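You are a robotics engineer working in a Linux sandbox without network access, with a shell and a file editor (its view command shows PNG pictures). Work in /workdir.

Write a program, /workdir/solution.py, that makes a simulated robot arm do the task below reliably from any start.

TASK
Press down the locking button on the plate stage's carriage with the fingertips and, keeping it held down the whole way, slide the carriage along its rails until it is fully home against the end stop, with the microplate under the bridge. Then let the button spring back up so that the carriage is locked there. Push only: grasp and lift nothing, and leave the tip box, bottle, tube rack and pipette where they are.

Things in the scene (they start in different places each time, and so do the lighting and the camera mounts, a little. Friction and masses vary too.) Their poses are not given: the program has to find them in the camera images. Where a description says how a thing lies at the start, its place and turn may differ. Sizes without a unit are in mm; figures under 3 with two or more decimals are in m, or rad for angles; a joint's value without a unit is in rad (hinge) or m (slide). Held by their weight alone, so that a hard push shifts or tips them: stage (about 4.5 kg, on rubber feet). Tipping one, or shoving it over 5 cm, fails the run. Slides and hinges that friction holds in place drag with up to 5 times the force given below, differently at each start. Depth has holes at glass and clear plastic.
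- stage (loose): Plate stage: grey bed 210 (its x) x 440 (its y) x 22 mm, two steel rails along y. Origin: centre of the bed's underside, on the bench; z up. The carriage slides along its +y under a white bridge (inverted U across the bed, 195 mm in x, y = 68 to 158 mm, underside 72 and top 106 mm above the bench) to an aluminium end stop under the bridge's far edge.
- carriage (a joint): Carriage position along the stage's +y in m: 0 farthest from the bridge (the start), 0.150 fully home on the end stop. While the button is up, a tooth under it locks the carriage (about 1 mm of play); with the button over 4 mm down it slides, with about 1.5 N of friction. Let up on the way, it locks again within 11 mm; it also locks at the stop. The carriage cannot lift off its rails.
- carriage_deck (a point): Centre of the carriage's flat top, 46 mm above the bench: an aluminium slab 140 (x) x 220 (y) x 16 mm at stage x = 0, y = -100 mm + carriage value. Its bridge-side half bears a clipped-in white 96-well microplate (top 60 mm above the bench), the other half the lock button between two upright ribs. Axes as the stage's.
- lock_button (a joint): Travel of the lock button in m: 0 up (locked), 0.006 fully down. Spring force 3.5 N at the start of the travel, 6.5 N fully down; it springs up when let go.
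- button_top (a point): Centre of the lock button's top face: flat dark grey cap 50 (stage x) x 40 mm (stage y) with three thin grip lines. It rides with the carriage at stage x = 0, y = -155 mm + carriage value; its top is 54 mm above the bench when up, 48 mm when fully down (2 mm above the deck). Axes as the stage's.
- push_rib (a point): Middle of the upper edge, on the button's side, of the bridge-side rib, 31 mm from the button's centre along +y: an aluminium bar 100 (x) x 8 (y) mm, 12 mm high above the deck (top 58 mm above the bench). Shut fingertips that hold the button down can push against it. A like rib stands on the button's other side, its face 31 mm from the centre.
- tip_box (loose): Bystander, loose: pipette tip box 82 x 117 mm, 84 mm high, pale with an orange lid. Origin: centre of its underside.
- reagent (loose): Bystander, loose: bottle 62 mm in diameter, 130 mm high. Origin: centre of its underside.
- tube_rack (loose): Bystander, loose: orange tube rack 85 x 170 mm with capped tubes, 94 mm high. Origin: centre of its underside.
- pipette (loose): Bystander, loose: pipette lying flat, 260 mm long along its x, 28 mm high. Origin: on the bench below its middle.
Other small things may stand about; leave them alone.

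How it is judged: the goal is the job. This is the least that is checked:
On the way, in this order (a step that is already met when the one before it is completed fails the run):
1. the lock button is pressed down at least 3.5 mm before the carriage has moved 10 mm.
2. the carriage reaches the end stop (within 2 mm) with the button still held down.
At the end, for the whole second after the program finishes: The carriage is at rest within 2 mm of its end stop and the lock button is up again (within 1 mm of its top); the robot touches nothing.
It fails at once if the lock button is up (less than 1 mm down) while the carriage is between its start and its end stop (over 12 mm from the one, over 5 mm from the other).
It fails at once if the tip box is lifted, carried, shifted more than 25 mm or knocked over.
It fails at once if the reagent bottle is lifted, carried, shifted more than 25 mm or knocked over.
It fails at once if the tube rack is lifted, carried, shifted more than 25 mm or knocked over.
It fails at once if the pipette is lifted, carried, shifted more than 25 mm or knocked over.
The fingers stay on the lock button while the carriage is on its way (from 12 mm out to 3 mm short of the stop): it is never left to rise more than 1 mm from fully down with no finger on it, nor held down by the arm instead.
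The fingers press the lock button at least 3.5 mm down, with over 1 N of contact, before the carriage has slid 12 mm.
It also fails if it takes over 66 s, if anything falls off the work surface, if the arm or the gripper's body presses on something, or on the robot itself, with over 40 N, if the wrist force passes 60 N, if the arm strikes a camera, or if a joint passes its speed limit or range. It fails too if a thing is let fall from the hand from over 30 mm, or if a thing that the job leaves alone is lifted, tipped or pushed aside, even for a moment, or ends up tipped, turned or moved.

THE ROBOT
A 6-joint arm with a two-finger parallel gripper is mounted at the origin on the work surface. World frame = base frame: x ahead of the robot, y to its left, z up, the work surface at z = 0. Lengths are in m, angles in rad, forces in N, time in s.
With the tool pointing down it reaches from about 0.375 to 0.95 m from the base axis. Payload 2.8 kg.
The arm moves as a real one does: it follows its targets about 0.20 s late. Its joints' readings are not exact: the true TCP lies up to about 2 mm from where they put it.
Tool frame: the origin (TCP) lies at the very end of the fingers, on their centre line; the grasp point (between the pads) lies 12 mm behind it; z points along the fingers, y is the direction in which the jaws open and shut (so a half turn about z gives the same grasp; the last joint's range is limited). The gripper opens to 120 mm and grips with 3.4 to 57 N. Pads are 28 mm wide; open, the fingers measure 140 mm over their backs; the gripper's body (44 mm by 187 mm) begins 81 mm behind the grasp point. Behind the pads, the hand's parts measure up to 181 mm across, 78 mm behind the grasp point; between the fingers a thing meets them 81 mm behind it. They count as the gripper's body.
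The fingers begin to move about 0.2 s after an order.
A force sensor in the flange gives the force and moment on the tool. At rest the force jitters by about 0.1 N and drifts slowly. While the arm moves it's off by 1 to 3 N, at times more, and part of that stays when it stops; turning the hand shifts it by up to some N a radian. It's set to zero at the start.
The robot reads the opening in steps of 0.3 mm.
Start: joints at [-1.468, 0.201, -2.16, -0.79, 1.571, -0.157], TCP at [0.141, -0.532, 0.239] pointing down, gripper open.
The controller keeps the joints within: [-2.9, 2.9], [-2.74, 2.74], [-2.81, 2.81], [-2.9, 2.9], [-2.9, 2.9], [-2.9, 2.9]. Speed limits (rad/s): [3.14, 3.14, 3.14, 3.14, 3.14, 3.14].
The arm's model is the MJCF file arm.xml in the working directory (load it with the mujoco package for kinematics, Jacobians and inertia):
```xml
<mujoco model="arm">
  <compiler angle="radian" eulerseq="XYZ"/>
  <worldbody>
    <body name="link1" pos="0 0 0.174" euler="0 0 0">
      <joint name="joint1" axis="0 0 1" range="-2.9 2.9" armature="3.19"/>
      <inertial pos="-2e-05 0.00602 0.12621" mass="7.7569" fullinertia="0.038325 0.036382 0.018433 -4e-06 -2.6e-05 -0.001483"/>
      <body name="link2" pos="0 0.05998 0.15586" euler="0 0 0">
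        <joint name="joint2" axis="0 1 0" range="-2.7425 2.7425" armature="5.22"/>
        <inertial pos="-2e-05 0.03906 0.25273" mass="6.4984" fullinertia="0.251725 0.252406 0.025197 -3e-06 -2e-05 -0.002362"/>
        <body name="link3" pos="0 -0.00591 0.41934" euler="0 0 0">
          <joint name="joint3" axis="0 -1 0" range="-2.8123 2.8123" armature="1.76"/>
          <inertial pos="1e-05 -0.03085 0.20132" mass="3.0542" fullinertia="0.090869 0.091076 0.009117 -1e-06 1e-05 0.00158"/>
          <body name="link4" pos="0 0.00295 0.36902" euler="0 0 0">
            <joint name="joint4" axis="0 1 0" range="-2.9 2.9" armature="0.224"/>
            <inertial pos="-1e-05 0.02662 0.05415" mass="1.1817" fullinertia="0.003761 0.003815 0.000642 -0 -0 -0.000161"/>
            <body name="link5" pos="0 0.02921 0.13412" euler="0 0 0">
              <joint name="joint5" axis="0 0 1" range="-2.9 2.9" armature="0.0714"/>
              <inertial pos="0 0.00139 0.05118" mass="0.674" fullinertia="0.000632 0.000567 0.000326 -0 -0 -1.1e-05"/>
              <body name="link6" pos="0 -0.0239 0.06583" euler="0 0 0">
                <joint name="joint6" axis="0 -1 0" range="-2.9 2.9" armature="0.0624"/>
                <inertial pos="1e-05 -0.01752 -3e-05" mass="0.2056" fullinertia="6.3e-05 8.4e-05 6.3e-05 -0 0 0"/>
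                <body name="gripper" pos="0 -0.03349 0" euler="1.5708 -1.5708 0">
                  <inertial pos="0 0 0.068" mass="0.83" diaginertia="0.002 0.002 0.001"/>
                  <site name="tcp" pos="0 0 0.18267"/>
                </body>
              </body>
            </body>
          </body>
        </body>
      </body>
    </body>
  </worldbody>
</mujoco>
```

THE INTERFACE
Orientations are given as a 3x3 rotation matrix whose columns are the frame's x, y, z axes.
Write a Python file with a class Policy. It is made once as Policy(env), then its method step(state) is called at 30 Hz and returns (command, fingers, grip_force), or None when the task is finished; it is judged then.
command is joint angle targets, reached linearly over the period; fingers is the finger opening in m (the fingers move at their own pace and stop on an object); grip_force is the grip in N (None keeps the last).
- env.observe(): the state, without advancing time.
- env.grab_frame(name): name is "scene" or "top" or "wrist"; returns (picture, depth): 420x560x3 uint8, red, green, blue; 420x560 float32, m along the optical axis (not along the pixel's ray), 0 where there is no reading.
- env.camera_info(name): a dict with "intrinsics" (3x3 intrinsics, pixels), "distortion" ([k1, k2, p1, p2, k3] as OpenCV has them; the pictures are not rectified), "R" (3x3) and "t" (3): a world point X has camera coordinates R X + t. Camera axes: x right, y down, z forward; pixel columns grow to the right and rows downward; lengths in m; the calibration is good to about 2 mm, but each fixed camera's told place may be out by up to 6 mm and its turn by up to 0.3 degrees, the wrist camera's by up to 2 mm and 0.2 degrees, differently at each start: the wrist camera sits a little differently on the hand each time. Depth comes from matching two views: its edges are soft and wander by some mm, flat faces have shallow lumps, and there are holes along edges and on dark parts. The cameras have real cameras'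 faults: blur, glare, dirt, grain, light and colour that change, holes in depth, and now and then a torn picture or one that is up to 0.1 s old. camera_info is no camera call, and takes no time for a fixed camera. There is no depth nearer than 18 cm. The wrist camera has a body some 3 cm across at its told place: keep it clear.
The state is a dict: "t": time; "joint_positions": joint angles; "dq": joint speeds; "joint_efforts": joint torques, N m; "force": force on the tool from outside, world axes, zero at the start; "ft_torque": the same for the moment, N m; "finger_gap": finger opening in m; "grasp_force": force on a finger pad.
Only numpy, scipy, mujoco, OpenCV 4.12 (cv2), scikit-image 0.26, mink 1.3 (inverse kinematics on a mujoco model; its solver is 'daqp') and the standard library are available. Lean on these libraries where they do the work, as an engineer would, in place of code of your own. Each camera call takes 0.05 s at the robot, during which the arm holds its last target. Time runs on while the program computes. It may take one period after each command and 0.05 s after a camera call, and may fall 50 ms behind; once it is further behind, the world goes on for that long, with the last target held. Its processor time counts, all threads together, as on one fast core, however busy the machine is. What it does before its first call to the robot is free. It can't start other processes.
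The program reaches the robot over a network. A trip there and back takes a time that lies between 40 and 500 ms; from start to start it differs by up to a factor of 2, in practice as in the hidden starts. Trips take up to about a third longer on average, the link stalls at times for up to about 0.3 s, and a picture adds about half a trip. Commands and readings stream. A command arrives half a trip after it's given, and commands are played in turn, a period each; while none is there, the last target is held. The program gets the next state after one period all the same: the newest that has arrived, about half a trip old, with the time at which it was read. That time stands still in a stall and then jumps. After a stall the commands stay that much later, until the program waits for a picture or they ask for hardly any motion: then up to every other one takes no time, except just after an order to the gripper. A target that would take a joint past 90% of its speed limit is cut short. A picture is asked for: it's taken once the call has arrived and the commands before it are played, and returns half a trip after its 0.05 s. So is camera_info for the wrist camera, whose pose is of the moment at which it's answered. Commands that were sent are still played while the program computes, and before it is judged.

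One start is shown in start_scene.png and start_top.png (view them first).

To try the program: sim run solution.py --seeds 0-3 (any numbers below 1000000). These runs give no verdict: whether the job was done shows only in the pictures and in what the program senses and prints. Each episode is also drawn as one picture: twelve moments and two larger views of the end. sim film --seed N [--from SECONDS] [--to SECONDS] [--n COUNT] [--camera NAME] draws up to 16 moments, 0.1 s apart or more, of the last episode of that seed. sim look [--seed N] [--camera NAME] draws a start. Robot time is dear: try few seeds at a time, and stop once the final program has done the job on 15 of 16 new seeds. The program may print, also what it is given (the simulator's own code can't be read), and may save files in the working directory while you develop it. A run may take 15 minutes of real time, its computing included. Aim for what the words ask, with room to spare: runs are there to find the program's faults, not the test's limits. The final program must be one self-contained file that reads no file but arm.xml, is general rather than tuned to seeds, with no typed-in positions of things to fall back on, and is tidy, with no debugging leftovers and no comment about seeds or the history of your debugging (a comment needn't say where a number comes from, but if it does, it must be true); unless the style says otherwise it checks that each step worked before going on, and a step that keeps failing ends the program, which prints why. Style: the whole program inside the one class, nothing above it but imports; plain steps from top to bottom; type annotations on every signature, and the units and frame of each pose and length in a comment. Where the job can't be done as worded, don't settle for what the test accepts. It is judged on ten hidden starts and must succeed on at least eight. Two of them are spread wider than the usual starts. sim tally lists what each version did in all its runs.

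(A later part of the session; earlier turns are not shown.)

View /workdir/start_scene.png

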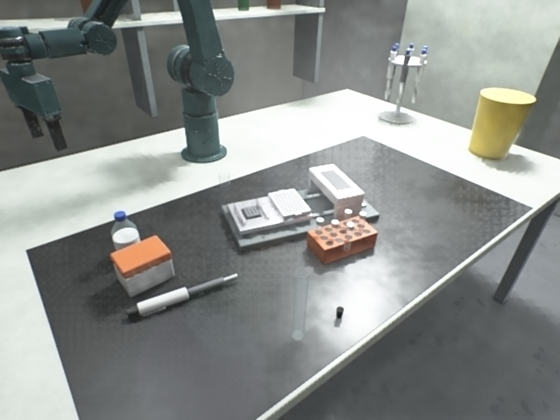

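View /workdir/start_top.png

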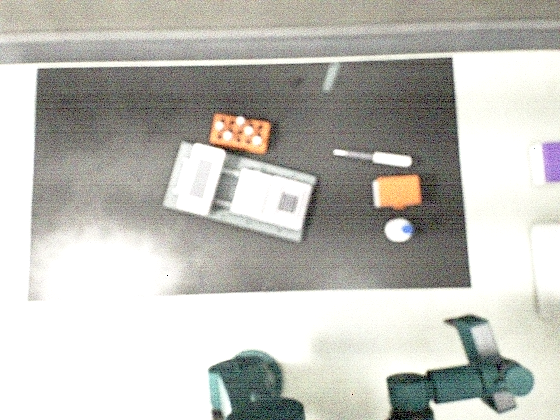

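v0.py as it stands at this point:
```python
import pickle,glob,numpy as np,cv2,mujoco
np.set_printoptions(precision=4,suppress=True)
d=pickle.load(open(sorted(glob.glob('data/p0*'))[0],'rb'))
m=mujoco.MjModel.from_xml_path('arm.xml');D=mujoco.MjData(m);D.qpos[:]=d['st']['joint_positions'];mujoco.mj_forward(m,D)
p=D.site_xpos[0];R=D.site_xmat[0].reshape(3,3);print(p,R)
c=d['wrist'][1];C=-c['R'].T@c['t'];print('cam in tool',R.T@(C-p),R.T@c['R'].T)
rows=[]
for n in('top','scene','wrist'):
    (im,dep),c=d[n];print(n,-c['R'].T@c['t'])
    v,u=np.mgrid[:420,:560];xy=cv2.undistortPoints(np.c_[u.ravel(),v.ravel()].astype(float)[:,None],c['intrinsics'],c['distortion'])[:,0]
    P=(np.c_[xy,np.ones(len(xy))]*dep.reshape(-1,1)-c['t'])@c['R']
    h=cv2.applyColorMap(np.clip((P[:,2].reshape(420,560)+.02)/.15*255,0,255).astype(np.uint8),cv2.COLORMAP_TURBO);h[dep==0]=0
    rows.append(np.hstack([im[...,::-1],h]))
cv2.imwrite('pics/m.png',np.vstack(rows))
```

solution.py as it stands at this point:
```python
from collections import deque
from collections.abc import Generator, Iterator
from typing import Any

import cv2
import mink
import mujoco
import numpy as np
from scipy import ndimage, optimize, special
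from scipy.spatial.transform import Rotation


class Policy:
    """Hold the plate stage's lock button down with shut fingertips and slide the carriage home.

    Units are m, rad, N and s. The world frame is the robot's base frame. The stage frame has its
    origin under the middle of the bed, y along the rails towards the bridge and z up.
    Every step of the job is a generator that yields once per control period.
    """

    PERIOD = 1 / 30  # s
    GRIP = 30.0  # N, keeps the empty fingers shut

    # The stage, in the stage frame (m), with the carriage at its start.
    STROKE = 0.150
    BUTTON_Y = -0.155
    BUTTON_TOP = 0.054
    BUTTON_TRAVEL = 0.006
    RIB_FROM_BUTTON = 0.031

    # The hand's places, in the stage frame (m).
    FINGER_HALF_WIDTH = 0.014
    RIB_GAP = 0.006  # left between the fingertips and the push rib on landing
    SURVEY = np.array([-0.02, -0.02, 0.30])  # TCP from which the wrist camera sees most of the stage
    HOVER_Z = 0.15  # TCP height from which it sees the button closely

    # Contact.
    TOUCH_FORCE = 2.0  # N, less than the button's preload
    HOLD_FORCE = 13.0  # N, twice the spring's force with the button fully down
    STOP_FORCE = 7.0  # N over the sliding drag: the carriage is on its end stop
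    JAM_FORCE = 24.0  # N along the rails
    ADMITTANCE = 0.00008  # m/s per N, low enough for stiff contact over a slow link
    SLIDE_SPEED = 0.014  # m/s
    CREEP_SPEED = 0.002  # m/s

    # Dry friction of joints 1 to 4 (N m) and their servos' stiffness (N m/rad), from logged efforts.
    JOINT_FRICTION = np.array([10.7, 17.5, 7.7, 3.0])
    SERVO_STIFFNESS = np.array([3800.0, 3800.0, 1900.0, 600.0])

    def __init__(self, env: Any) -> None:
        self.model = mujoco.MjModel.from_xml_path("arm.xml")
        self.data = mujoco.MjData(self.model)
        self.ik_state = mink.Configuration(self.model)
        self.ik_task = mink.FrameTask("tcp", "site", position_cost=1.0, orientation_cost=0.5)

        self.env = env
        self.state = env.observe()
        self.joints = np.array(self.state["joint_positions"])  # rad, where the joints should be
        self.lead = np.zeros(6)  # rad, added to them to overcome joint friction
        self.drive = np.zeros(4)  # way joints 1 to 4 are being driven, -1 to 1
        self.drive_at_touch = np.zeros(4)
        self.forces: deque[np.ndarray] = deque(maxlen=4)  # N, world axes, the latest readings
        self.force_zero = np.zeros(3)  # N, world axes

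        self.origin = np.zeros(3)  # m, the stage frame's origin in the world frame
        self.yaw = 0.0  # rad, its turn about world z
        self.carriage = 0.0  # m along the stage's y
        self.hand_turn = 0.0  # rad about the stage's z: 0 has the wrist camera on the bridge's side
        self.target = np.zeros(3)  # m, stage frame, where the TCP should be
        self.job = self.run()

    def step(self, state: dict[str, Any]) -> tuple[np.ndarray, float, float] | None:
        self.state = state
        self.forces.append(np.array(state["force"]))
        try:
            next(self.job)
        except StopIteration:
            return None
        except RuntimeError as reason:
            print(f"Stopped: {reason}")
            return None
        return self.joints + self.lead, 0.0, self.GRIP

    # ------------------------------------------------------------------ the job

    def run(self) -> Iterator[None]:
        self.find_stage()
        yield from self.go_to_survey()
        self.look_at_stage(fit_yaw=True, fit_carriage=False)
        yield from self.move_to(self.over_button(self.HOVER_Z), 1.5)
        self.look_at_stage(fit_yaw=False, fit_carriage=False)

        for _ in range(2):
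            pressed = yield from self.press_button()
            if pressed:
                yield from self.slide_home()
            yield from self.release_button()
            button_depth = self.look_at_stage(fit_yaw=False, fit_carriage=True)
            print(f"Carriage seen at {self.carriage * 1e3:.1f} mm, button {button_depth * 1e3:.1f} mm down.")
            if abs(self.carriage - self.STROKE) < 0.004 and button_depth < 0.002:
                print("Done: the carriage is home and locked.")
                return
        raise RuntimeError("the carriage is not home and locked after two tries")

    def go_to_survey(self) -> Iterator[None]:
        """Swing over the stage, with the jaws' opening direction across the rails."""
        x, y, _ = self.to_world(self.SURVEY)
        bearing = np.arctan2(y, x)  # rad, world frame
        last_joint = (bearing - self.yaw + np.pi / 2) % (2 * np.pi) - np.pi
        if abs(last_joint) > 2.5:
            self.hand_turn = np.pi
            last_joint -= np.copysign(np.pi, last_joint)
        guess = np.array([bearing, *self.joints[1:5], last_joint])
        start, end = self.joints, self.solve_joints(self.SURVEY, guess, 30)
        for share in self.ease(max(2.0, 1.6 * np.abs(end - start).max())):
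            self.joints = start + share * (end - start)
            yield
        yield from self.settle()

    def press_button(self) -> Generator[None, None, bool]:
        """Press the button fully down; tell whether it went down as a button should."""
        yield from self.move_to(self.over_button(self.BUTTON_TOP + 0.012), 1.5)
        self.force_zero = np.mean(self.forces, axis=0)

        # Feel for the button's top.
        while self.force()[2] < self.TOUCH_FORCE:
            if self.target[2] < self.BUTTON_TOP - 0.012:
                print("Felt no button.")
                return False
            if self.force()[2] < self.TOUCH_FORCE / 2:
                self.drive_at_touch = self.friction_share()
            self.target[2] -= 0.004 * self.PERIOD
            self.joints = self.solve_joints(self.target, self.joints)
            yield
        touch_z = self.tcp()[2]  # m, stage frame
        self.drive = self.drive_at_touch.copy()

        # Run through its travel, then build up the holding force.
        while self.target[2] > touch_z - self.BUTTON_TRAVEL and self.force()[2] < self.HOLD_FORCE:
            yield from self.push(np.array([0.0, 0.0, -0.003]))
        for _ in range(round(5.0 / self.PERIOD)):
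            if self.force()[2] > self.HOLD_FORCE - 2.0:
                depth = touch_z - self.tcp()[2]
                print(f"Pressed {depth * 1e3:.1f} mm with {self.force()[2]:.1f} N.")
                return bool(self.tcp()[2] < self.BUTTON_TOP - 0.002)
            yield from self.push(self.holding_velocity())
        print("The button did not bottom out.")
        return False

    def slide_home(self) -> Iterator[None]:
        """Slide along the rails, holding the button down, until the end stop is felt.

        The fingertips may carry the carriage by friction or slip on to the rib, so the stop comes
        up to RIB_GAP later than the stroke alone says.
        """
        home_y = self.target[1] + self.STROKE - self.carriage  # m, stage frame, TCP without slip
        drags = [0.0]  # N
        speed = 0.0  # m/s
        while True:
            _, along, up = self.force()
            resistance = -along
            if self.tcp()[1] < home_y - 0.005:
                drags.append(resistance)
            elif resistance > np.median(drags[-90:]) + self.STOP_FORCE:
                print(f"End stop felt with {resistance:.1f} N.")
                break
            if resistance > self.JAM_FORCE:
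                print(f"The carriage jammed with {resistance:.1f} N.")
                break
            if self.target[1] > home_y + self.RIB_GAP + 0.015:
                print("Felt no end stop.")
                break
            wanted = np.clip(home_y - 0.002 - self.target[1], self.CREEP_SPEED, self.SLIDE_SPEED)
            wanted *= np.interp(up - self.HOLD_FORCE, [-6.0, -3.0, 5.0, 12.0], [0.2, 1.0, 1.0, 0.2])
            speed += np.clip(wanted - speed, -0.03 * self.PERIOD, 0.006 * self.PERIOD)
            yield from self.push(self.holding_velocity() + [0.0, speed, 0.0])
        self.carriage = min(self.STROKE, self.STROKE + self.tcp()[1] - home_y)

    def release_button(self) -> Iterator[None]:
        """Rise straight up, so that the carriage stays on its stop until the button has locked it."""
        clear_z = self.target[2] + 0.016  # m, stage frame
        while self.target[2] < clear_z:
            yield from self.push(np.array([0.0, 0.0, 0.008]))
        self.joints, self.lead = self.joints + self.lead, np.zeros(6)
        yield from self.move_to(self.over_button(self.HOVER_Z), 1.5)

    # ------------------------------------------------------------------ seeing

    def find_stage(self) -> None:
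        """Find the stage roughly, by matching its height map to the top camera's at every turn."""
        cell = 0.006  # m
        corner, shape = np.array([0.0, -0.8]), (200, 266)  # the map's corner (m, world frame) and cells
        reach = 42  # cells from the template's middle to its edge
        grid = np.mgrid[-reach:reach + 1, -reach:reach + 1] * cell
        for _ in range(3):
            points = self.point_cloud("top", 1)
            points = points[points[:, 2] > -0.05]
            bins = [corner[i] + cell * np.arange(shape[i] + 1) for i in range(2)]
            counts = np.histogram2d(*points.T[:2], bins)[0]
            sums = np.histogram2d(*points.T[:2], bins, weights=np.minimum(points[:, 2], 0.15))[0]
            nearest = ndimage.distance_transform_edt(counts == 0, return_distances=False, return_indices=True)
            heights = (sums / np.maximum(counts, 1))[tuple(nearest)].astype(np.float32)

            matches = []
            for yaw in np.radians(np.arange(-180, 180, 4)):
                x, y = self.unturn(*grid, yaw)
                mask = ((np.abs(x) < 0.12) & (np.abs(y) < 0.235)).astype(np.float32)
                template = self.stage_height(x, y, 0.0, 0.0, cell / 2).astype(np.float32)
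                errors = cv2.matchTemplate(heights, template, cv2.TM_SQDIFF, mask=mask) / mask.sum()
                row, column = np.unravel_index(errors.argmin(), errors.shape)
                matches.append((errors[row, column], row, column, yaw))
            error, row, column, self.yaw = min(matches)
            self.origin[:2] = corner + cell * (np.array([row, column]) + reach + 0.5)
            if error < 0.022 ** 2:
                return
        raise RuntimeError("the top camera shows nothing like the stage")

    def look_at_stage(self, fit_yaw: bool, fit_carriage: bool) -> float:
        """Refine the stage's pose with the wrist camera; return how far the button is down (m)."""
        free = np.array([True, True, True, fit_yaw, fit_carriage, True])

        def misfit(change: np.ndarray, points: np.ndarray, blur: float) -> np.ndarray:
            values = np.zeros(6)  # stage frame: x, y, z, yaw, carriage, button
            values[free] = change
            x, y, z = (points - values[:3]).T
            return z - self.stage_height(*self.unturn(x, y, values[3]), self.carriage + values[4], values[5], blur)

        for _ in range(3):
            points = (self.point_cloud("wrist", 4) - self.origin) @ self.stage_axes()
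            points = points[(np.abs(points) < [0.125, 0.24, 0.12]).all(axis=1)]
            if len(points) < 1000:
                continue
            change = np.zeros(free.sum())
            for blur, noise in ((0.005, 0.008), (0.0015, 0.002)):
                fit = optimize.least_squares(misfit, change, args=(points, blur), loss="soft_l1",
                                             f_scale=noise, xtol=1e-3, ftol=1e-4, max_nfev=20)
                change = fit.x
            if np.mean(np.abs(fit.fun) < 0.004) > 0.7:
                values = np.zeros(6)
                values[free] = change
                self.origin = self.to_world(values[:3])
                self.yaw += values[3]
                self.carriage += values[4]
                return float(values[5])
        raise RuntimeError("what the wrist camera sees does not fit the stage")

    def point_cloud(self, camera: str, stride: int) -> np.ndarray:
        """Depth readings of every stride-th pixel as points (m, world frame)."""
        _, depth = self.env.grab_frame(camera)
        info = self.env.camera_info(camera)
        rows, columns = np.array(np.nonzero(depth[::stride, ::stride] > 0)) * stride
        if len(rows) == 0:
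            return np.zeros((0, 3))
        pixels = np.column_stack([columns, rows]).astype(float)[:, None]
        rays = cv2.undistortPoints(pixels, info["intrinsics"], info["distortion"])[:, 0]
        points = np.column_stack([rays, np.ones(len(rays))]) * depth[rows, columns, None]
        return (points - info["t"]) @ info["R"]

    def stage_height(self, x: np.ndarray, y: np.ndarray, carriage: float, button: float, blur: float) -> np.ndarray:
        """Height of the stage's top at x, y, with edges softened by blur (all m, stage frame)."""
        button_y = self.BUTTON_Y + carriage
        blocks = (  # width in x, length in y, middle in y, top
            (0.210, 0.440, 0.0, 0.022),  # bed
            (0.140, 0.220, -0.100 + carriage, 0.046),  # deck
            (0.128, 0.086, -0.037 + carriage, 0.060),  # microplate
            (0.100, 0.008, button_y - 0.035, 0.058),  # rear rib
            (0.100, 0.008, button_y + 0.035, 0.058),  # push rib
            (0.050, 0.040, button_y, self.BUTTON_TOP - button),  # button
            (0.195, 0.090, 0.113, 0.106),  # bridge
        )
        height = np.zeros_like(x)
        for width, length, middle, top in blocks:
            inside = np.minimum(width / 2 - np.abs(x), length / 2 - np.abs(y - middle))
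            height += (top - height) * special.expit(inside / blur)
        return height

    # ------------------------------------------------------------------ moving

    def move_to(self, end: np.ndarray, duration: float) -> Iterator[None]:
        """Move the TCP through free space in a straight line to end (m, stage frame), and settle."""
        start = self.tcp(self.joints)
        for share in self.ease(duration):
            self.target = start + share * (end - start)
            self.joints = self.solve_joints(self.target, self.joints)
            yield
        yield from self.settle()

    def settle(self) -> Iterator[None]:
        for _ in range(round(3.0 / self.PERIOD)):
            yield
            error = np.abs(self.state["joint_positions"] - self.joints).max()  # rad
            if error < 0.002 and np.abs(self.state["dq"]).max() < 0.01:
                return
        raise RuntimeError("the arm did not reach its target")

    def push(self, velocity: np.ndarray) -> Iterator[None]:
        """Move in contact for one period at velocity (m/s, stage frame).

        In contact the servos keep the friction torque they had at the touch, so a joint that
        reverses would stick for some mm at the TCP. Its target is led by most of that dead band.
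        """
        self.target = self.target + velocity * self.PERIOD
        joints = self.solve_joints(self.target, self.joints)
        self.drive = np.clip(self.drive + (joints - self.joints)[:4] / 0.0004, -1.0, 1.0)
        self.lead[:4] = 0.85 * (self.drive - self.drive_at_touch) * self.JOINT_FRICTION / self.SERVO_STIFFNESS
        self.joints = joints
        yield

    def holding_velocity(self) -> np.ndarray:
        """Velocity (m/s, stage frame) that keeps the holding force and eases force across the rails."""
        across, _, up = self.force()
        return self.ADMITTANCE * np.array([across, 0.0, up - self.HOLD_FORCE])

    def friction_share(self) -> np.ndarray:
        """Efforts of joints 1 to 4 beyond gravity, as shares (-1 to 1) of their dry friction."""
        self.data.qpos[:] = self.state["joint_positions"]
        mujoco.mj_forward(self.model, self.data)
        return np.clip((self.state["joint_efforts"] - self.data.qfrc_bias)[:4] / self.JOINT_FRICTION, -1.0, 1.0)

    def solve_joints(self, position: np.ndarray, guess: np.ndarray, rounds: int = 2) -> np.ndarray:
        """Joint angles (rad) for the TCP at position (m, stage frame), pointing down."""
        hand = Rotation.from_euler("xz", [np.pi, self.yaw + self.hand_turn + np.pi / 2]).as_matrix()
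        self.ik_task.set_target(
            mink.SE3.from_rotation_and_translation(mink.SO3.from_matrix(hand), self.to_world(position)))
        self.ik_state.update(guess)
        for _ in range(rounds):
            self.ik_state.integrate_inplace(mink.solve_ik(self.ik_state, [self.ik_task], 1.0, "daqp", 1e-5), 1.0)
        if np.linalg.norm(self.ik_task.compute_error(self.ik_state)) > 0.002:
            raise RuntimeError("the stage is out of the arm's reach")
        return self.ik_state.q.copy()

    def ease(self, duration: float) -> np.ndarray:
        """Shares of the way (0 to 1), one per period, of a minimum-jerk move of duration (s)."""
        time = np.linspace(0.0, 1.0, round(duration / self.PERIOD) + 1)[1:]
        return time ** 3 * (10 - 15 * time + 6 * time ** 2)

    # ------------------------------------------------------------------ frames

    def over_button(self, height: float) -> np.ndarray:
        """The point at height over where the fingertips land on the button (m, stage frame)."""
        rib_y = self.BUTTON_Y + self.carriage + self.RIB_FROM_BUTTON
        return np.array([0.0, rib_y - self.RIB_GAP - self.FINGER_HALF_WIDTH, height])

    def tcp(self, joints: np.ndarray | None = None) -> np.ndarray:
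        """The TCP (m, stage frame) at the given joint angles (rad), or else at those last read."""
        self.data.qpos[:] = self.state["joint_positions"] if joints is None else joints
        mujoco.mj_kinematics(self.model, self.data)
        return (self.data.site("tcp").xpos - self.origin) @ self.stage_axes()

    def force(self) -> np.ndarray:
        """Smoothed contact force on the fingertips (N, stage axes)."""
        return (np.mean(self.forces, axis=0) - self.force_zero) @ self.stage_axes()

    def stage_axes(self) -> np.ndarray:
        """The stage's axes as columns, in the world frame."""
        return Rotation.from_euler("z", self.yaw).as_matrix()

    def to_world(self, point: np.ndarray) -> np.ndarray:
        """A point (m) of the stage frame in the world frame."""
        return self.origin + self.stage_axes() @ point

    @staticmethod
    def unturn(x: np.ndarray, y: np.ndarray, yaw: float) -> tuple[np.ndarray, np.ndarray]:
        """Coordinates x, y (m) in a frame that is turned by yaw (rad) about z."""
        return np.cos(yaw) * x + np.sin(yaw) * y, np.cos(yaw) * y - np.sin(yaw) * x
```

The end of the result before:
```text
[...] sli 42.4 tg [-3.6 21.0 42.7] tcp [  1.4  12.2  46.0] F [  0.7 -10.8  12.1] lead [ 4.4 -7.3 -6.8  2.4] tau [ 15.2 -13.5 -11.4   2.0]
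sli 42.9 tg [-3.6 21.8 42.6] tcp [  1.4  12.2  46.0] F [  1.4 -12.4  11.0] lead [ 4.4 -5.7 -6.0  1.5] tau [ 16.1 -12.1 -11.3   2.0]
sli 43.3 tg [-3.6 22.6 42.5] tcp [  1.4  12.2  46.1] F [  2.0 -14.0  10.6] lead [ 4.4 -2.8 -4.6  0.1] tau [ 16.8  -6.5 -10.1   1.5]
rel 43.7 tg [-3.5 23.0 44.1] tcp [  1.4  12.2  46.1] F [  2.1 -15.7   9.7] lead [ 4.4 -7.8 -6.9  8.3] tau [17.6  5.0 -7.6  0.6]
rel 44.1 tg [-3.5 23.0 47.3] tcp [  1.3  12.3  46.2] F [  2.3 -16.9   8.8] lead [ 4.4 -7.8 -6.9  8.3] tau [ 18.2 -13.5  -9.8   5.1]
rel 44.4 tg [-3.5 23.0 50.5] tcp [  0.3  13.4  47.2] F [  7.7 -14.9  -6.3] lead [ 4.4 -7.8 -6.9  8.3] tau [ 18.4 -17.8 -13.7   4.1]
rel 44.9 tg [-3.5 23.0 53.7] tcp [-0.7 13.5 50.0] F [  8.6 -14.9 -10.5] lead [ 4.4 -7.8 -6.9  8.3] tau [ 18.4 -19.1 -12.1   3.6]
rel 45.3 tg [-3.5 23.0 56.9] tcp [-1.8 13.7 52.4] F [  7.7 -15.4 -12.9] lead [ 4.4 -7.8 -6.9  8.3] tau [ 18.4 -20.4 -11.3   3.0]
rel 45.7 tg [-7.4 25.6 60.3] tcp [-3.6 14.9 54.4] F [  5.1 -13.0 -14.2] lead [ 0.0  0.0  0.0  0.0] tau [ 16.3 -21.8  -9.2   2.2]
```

```bash
cd /workdir; cat > pl2.py <<'E'
import pickle,glob,sys,numpy as np,mujoco,cv2
m=mujoco.MjModel.from_xml_path('arm.xml');D=mujoco.MjData(m)
def plot(series,w=700,h=260,title=''):
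    im=np.full((h,w,3),255,np.uint8);X=np.concatenate([s[0] for s in series]);Y=np.concatenate([s[1] for s in series])
    x0,x1,y0,y1=X.min(),X.max(),Y.min(),Y.max()+1e-9
    f=lambda x,y:np.c_[40+(x-x0)/(x1-x0)*(w-50),h-20-(y-y0)/(y1-y0)*(h-35)].astype(np.int32)
    def ticks(a,b):
        s=10**np.floor(np.log10((b-a)/3));s*=[1,2,5][int(np.searchsorted([9,18],(b-a)/s))];return np.arange(np.ceil(a/s)*s,b,s)
    for v in ticks(y0,y1): p=f(np.array([x0,x1]),np.array([v,v]));cv2.polylines(im,[p],0,(220,)*3);cv2.putText(im,'%g'%round(v,3),(0,p[0,1]+4),0,.4,(0,0,0))
    for v in ticks(x0,x1): p=f(np.array([v,v]),np.array([y0,y1]));cv2.polylines(im,[p],0,(220,)*3);cv2.putText(im,'%g'%round(v,3),(p[0,0]-8,h-5),0,.4,(0,0,0))
    for s,c in zip(series,[(0,0,220),(0,150,0),(220,0,0),(0,0,0),(200,0,200)]): cv2.polylines(im,[f(*s)],0,c,1,cv2.LINE_AA)
    cv2.putText(im,title,(50,12),0,.45,(0,0,0));return im
if __name__=='__main__':
  d=pickle.load(open(sorted(glob.glob('data/r_*'))[int(sys.argv[1])],'rb'));L=d['log']
  i0=[i for i,l in enumerate(L) if l['ph']=='press_button'][0]+80;L=L[i0:-45]
  q=np.array([l['st']['joint_positions'] for l in L]);c=np.array([l['q']+l['lead'] for l in L]);tau=[]
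  for l in L: D.qpos[:]=l['st']['joint_positions'];mujoco.mj_forward(m,D);tau.append(l['st']['joint_efforts']-D.qfrc_bias)
  tau=np.array(tau);k=15;e=(c[:-k]-q[k:])*1e3;tau=tau[k:];t=np.array([l['st']['t'] for l in L])[k:]
  cv2.imwrite('pics/m.png',np.vstack([np.hstack([plot([(t,e[:,j]),(t,tau[:,j])],title=f'j{j+1} e(red) tau(green)'),plot([(e[:,j],tau[:,j])],500,title='tau vs e')]) for j in range(4)]))
E
python pl2.py -2
```

View /workdir/pics/m.png

View /workdir/pics/film_4_3.png

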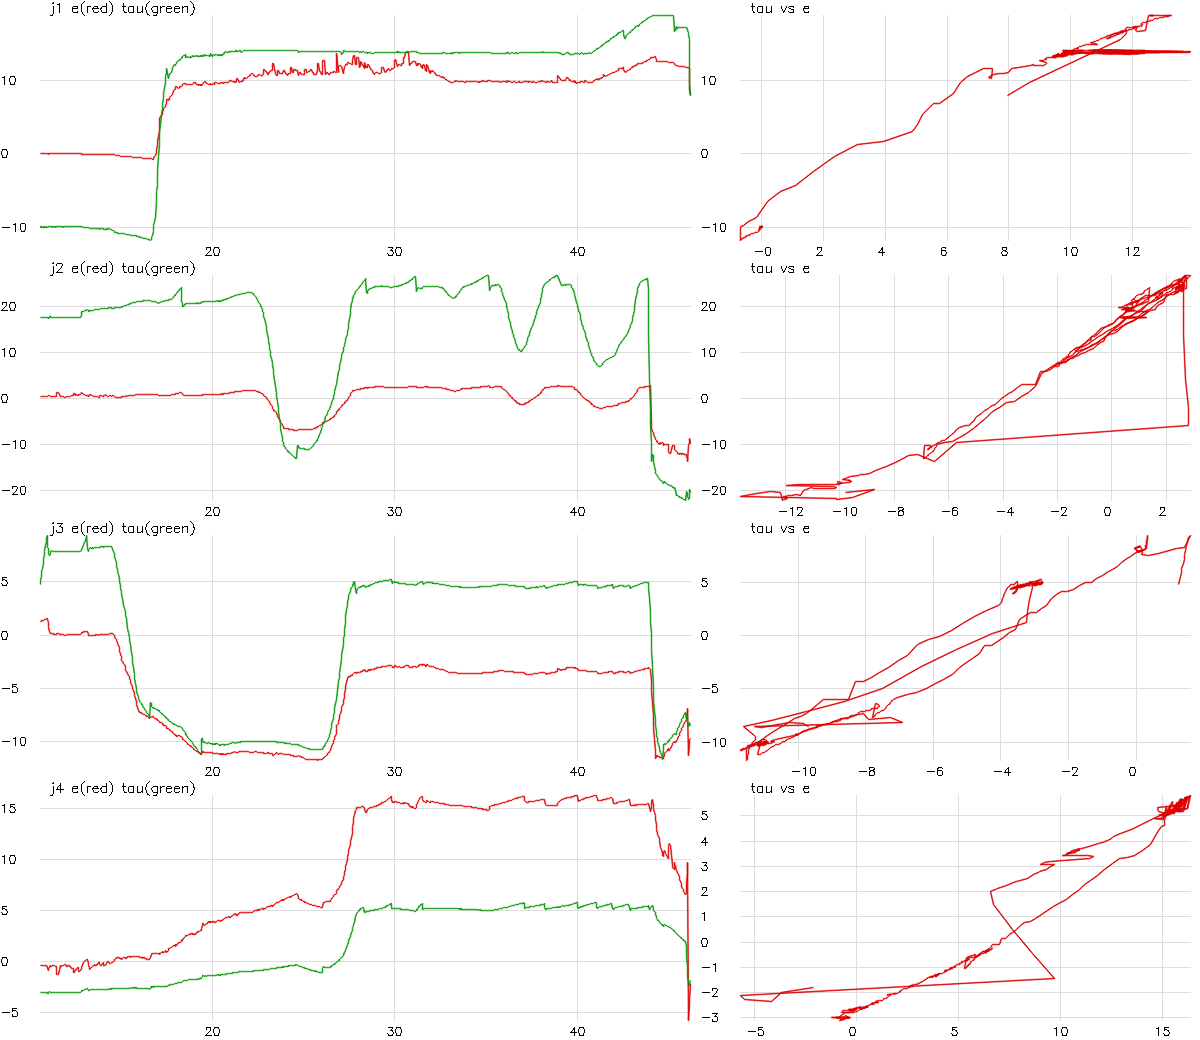

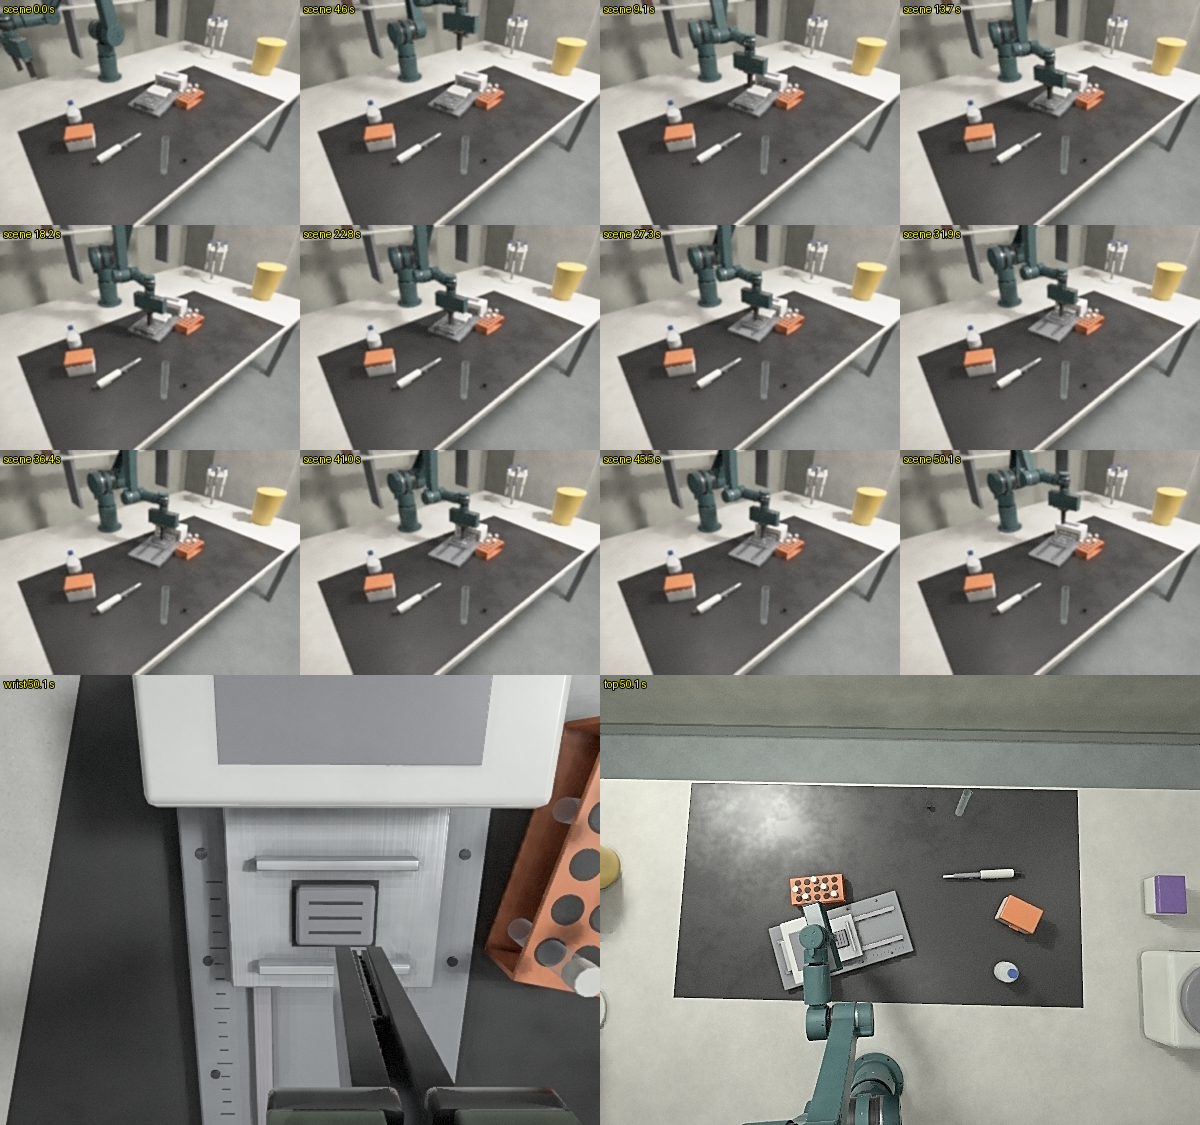

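```bash
cd /workdir; cat > fit.py <<'E'
import pickle,glob,sys,numpy as np,mujoco
np.set_printoptions(precision=2,suppress=True,linewidth=200)
m=mujoco.MjModel.from_xml_path('arm.xml');D=mujoco.MjData(m)
for fn in sorted(glob.glob('data/r_*'))[int(sys.argv[1]):]:
  A=pickle.load(open(fn,'rb'))['log'];idx=[i for i,l in enumerate(A) if l['ph']=='slide_home'];L=A[idx[0]-60:idx[-1]]
  def T(L):
    r=[]
    for l in L: D.qpos[:]=l['st']['joint_positions'];mujoco.mj_forward(m,D);r.append(l['st']['joint_efforts']-D.qfrc_bias)
    return np.array(r)
  q=np.array([l['st']['joint_positions'] for l in L]);c=np.array([l['q']+l['lead'] for l in L]);tau=T(L);dq=np.array([l['st']['dq'] for l in L])
  best=None
  for k in range(6,30):
    e=c[:-k]-q[k:];res=[];kp=[]
    for j in range(6):
      X=np.c_[e[:,j],np.ones(len(e))];w=np.linalg.lstsq(X,tau[k:,j],rcond=None)[0];kp.append(w[0]);res.append((X@w-tau[k:,j]).std()/tau[k:,j].std())
    if best is None or res[0]<best[0]: best=(res[0],k,np.array(kp),np.array(res))
  print(fn,best[1:])
  t=T(A[:idx[0]-200]);v=np.array([l['st']['dq'] for l in A[:idx[0]-200]])
  print(' fric',np.array([np.median(abs(t[(abs(v[:,j])>.002)&(abs(v[:,j])<.1),j])) for j in range(6)]), 'j5 tau',tau[::60,4],'e5',(c-q)[::60,4]*1e3)
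E
python fit.py 0 2>&1 | grep -v Warn
```

```text
data/r_1799214844.12_545.pkl (17, array([2245.64, 3982.2 , 1947.53,  562.82,  110.93,   66.06]), array([0.22, 0.16, 0.18, 0.09, 0.2 , 0.89]))
 fric [ 9.87 16.72  7.81  3.    0.13  0.78] j5 tau [-0.28 -0.28  0.34  0.49  0.71  0.71  0.71  0.71  0.69  0.71  0.7   0.7   0.7   0.71  1.75] e5 [-0.01  0.12  7.72  8.5  10.86 11.16 10.45 10.02 10.44 10.36 10.21 10.31 10.23 10.32 18.09]
data/r_1799214921.63_454.pkl (17, array([2258.85, 4114.76, 1385.91,  385.84,  103.74,   26.09]), array([0.2 , 0.13, 0.21, 0.17, 0.19, 0.96]))
 fric [ 9.81 16.59  8.29  3.01  0.1   0.78] j5 tau [-0.29 -0.26  0.23  0.56  0.78  0.76  0.76  0.78  0.77  0.77  0.77  0.76  0.76  0.76  1.76] e5 [-0.04  0.07  6.9   8.74 11.1  11.86 11.76 11.13 11.28 11.15 11.01 11.01 11.39 11.11 18.12]
```

```bash
cd /workdir; cat > loc.py <<'E'
"""Own rough model of arm + stage, for tuning contact control only (vision is faked)."""
import numpy as np,mujoco,sys,importlib,io,contextlib
from collections import deque
from multiprocessing import Pool
import solution
from pl2 import plot
import cv2
KP=np.array([2300,4000,1850,560,105,100.]);FR=np.array([10,17,7.7,3,.9,.78])
def sim(c):
    x,y,yaw,mu,drag,trip,fs=c;yaw=np.radians(yaw);rng=np.random.default_rng(0)
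    s=open('arm.xml').read()
    for j in range(6): s=s.replace(f'name="joint{j+1}"',f'name="joint{j+1}" frictionloss="{FR[j]*fs}" solreffriction="0.004 1" solimpfriction="0.9999 0.9999 0.001"')
    sp=''.join(f'<joint type="slide" axis="{a}" stiffness="{k}" damping="150" armature="0.5"/>' for a,k in(('1 0 0',15000),('0 1 0',15000),('0 0 1',25000)))
    s=s.replace('<site name="tcp" pos="0 0 0.18267"/>',f'<site name="tcp" pos="0 0 0.18267"/><body name="f" pos="0 0 0.16267">{sp}<geom name="f" type="box" size=".014 .009 .02" mass=".01" friction="{mu}" priority="1" solref=".004 1"/></body>')
    s=s.replace('</worldbody>',f'''<body pos="{x} {y} 0" euler="0 0 {yaw}"><body name="c"><joint name="c" type="slide" axis="0 1 0" range="0 .15" frictionloss="{drag}" damping="5" solreflimit=".004 1" solreffriction="0.004 1" solimpfriction="0.9999 0.9999 0.001"/>
    <geom type="box" size=".05 .004 .006" pos="0 -.12 .052" mass=".5"/><body pos="0 -.155 .05"><joint name="b" type="slide" axis="0 0 -1" range="0 .006" stiffness="500" springref="-.007" damping="10" armature=".5" solreflimit=".004 1"/><geom type="box" size=".025 .02 .004" mass=".05"/></body></body></body></worldbody>''').replace('<worldbody>','<option gravity="0 0 0" timestep="0.001667" integrator="implicitfast" cone="elliptic" noslip_iterations="3"/><worldbody>')
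    m=mujoco.MjModel.from_xml_string(s);d=mujoco.MjData(m);d.qpos[:6]=[-1.468,.201,-2.16,-.79,1.571,-.157];mujoco.mj_forward(m,d)
    KD=2*.8*np.sqrt(KP*m.dof_M0[:6]);m.dof_damping[:6]=KD;fb=m.body('f').id;am=mujoco.MjModel.from_xml_path('arm.xml');ad=mujoco.MjData(am);am.opt.gravity[2]=-9.81
    def ext(): mujoco.mj_rnePostConstraint(m,d);return d.cfrc_ext[fb,3:].copy()
    tau=np.zeros(6);F=np.zeros(3)
    def st():
        ad.qpos[:]=d.qpos[:6];mujoco.mj_forward(am,ad)
        return dict(t=d.time,joint_positions=d.qpos[:6].copy(),dq=d.qvel[:6].copy(),joint_efforts=tau+ad.qfrc_bias,force=F+rng.normal(0,.35,3))
    class E: observe=staticmethod(st)
    class P(solution.Policy):
        def find_stage(s): s.origin=np.array([x,y,0.]);s.yaw=yaw
        def look_at_stage(s,fit_yaw,fit_carriage):
            if fit_carriage: s.carriage=d.joint('c').qpos[0]
            return 0.
    p=P(E);n=round(trip*15);S=deque([st()]*(n+1),n+1);C=deque([d.qpos[:6].copy()]*(n+4),n+4);r=d.qpos[:6].copy();I=np.zeros(6);log=[];out=io.StringIO();dt=m.opt.timestep
    while d.time<70:
        with contextlib.redirect_stdout(out): a=p.step(S[0])
        if a is None: break
        C.append(a[0].copy());Fs=[]
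        for k in range(20):
            v=(C[0]+(C[1]-C[0])*k/20-r)/.1;r+=v*dt;e=r-d.qpos[:6]
            if d.ncon==0: I=np.clip(I+KP*e*dt/.25,-1.2*FR,1.2*FR)
            d.qfrc_applied[:6]=KP*e+I+KD*v;mujoco.mj_step(m,d)
            if k%5==0: Fs.append(ext())
        tau=KP*e+I+KD*(v-d.qvel[:6]);F=np.mean(Fs,0);S.append(st())
        log.append([d.time,*(F@p.stage_axes()),d.joint('c').qpos[0]*1e3,d.joint('b').qpos[0]*1e3])
    return np.array(log),out.getvalue()
CASES=[(.545,.074,0,1,7,.3,1),(.455,.125,18.6,1,7,.3,1),(.55,.1,-45,1,7,.4,1),(.6,.0,45,1,7,.4,1),(.68,.15,-20,.6,4,.2,1),(.5,.2,-25,1.5,2,.5,1),(.65,-.1,10,1.5,3,.3,1.2),(.48,-.05,-30,.7,7,.5,.8)]
if __name__=='__main__':
    with Pool(4) as P: R=P.map(sim,CASES)
    ims=[]
    for c,(L,o) in zip(CASES,R):
        mid=(L[:,4]>1)&(L[:,4]<149);
        print(c,'T %.1f c %.2f  minb %.2f Fz %.1f..%.1f  |Fx| %.1f maxFy %.1f minFz %.1f'%(L[-1,0],L[-1,4],L[mid,5].min(),L[mid,3].min(),L[mid,3].max(),abs(L[:,1]).max(),-L[:,2].min(),L[:,3].min()),o.replace('\n',' ')[:70])
        L=L[L[:,0]>8];ims.append(plot([(L[:,0],L[:,1]),(L[:,0],-L[:,2]),(L[:,0],L[:,3]),(L[:,0],L[:,5]),(L[:,0],L[:,4]/10)],title=str(c)))
    cv2.imwrite('pics/m.png',np.vstack([np.hstack(ims[i:i+2]) for i in range(0,8,2)]))
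E
time OMP_NUM_THREADS=1 python loc.py
```

View /workdir/pics/m.png

```text
Traceback (most recent call last):
  File "/workdir/loc.py", line 49, in <module>
    print(c,'T %.1f c %.2f  minb %.2f Fz %.1f..%.1f  |Fx| %.1f maxFy %.1f minFz %.1f'%(L[-1,0],L[-1,4],L[mid,5].min(),L[mid,3].min(),L[mid,3].max(),abs(L[:,1]).max(),-L[:,2].min(),L[:,3].min()),o.replace('\n',' ')[:70])
                                                                                                       ~~~~~~~~~~~~^^
ValueError: zero-size array to reduction operation minimum which has no identity

real	0m6.402s
user	0m17.534s
sys	0m0.320s
```

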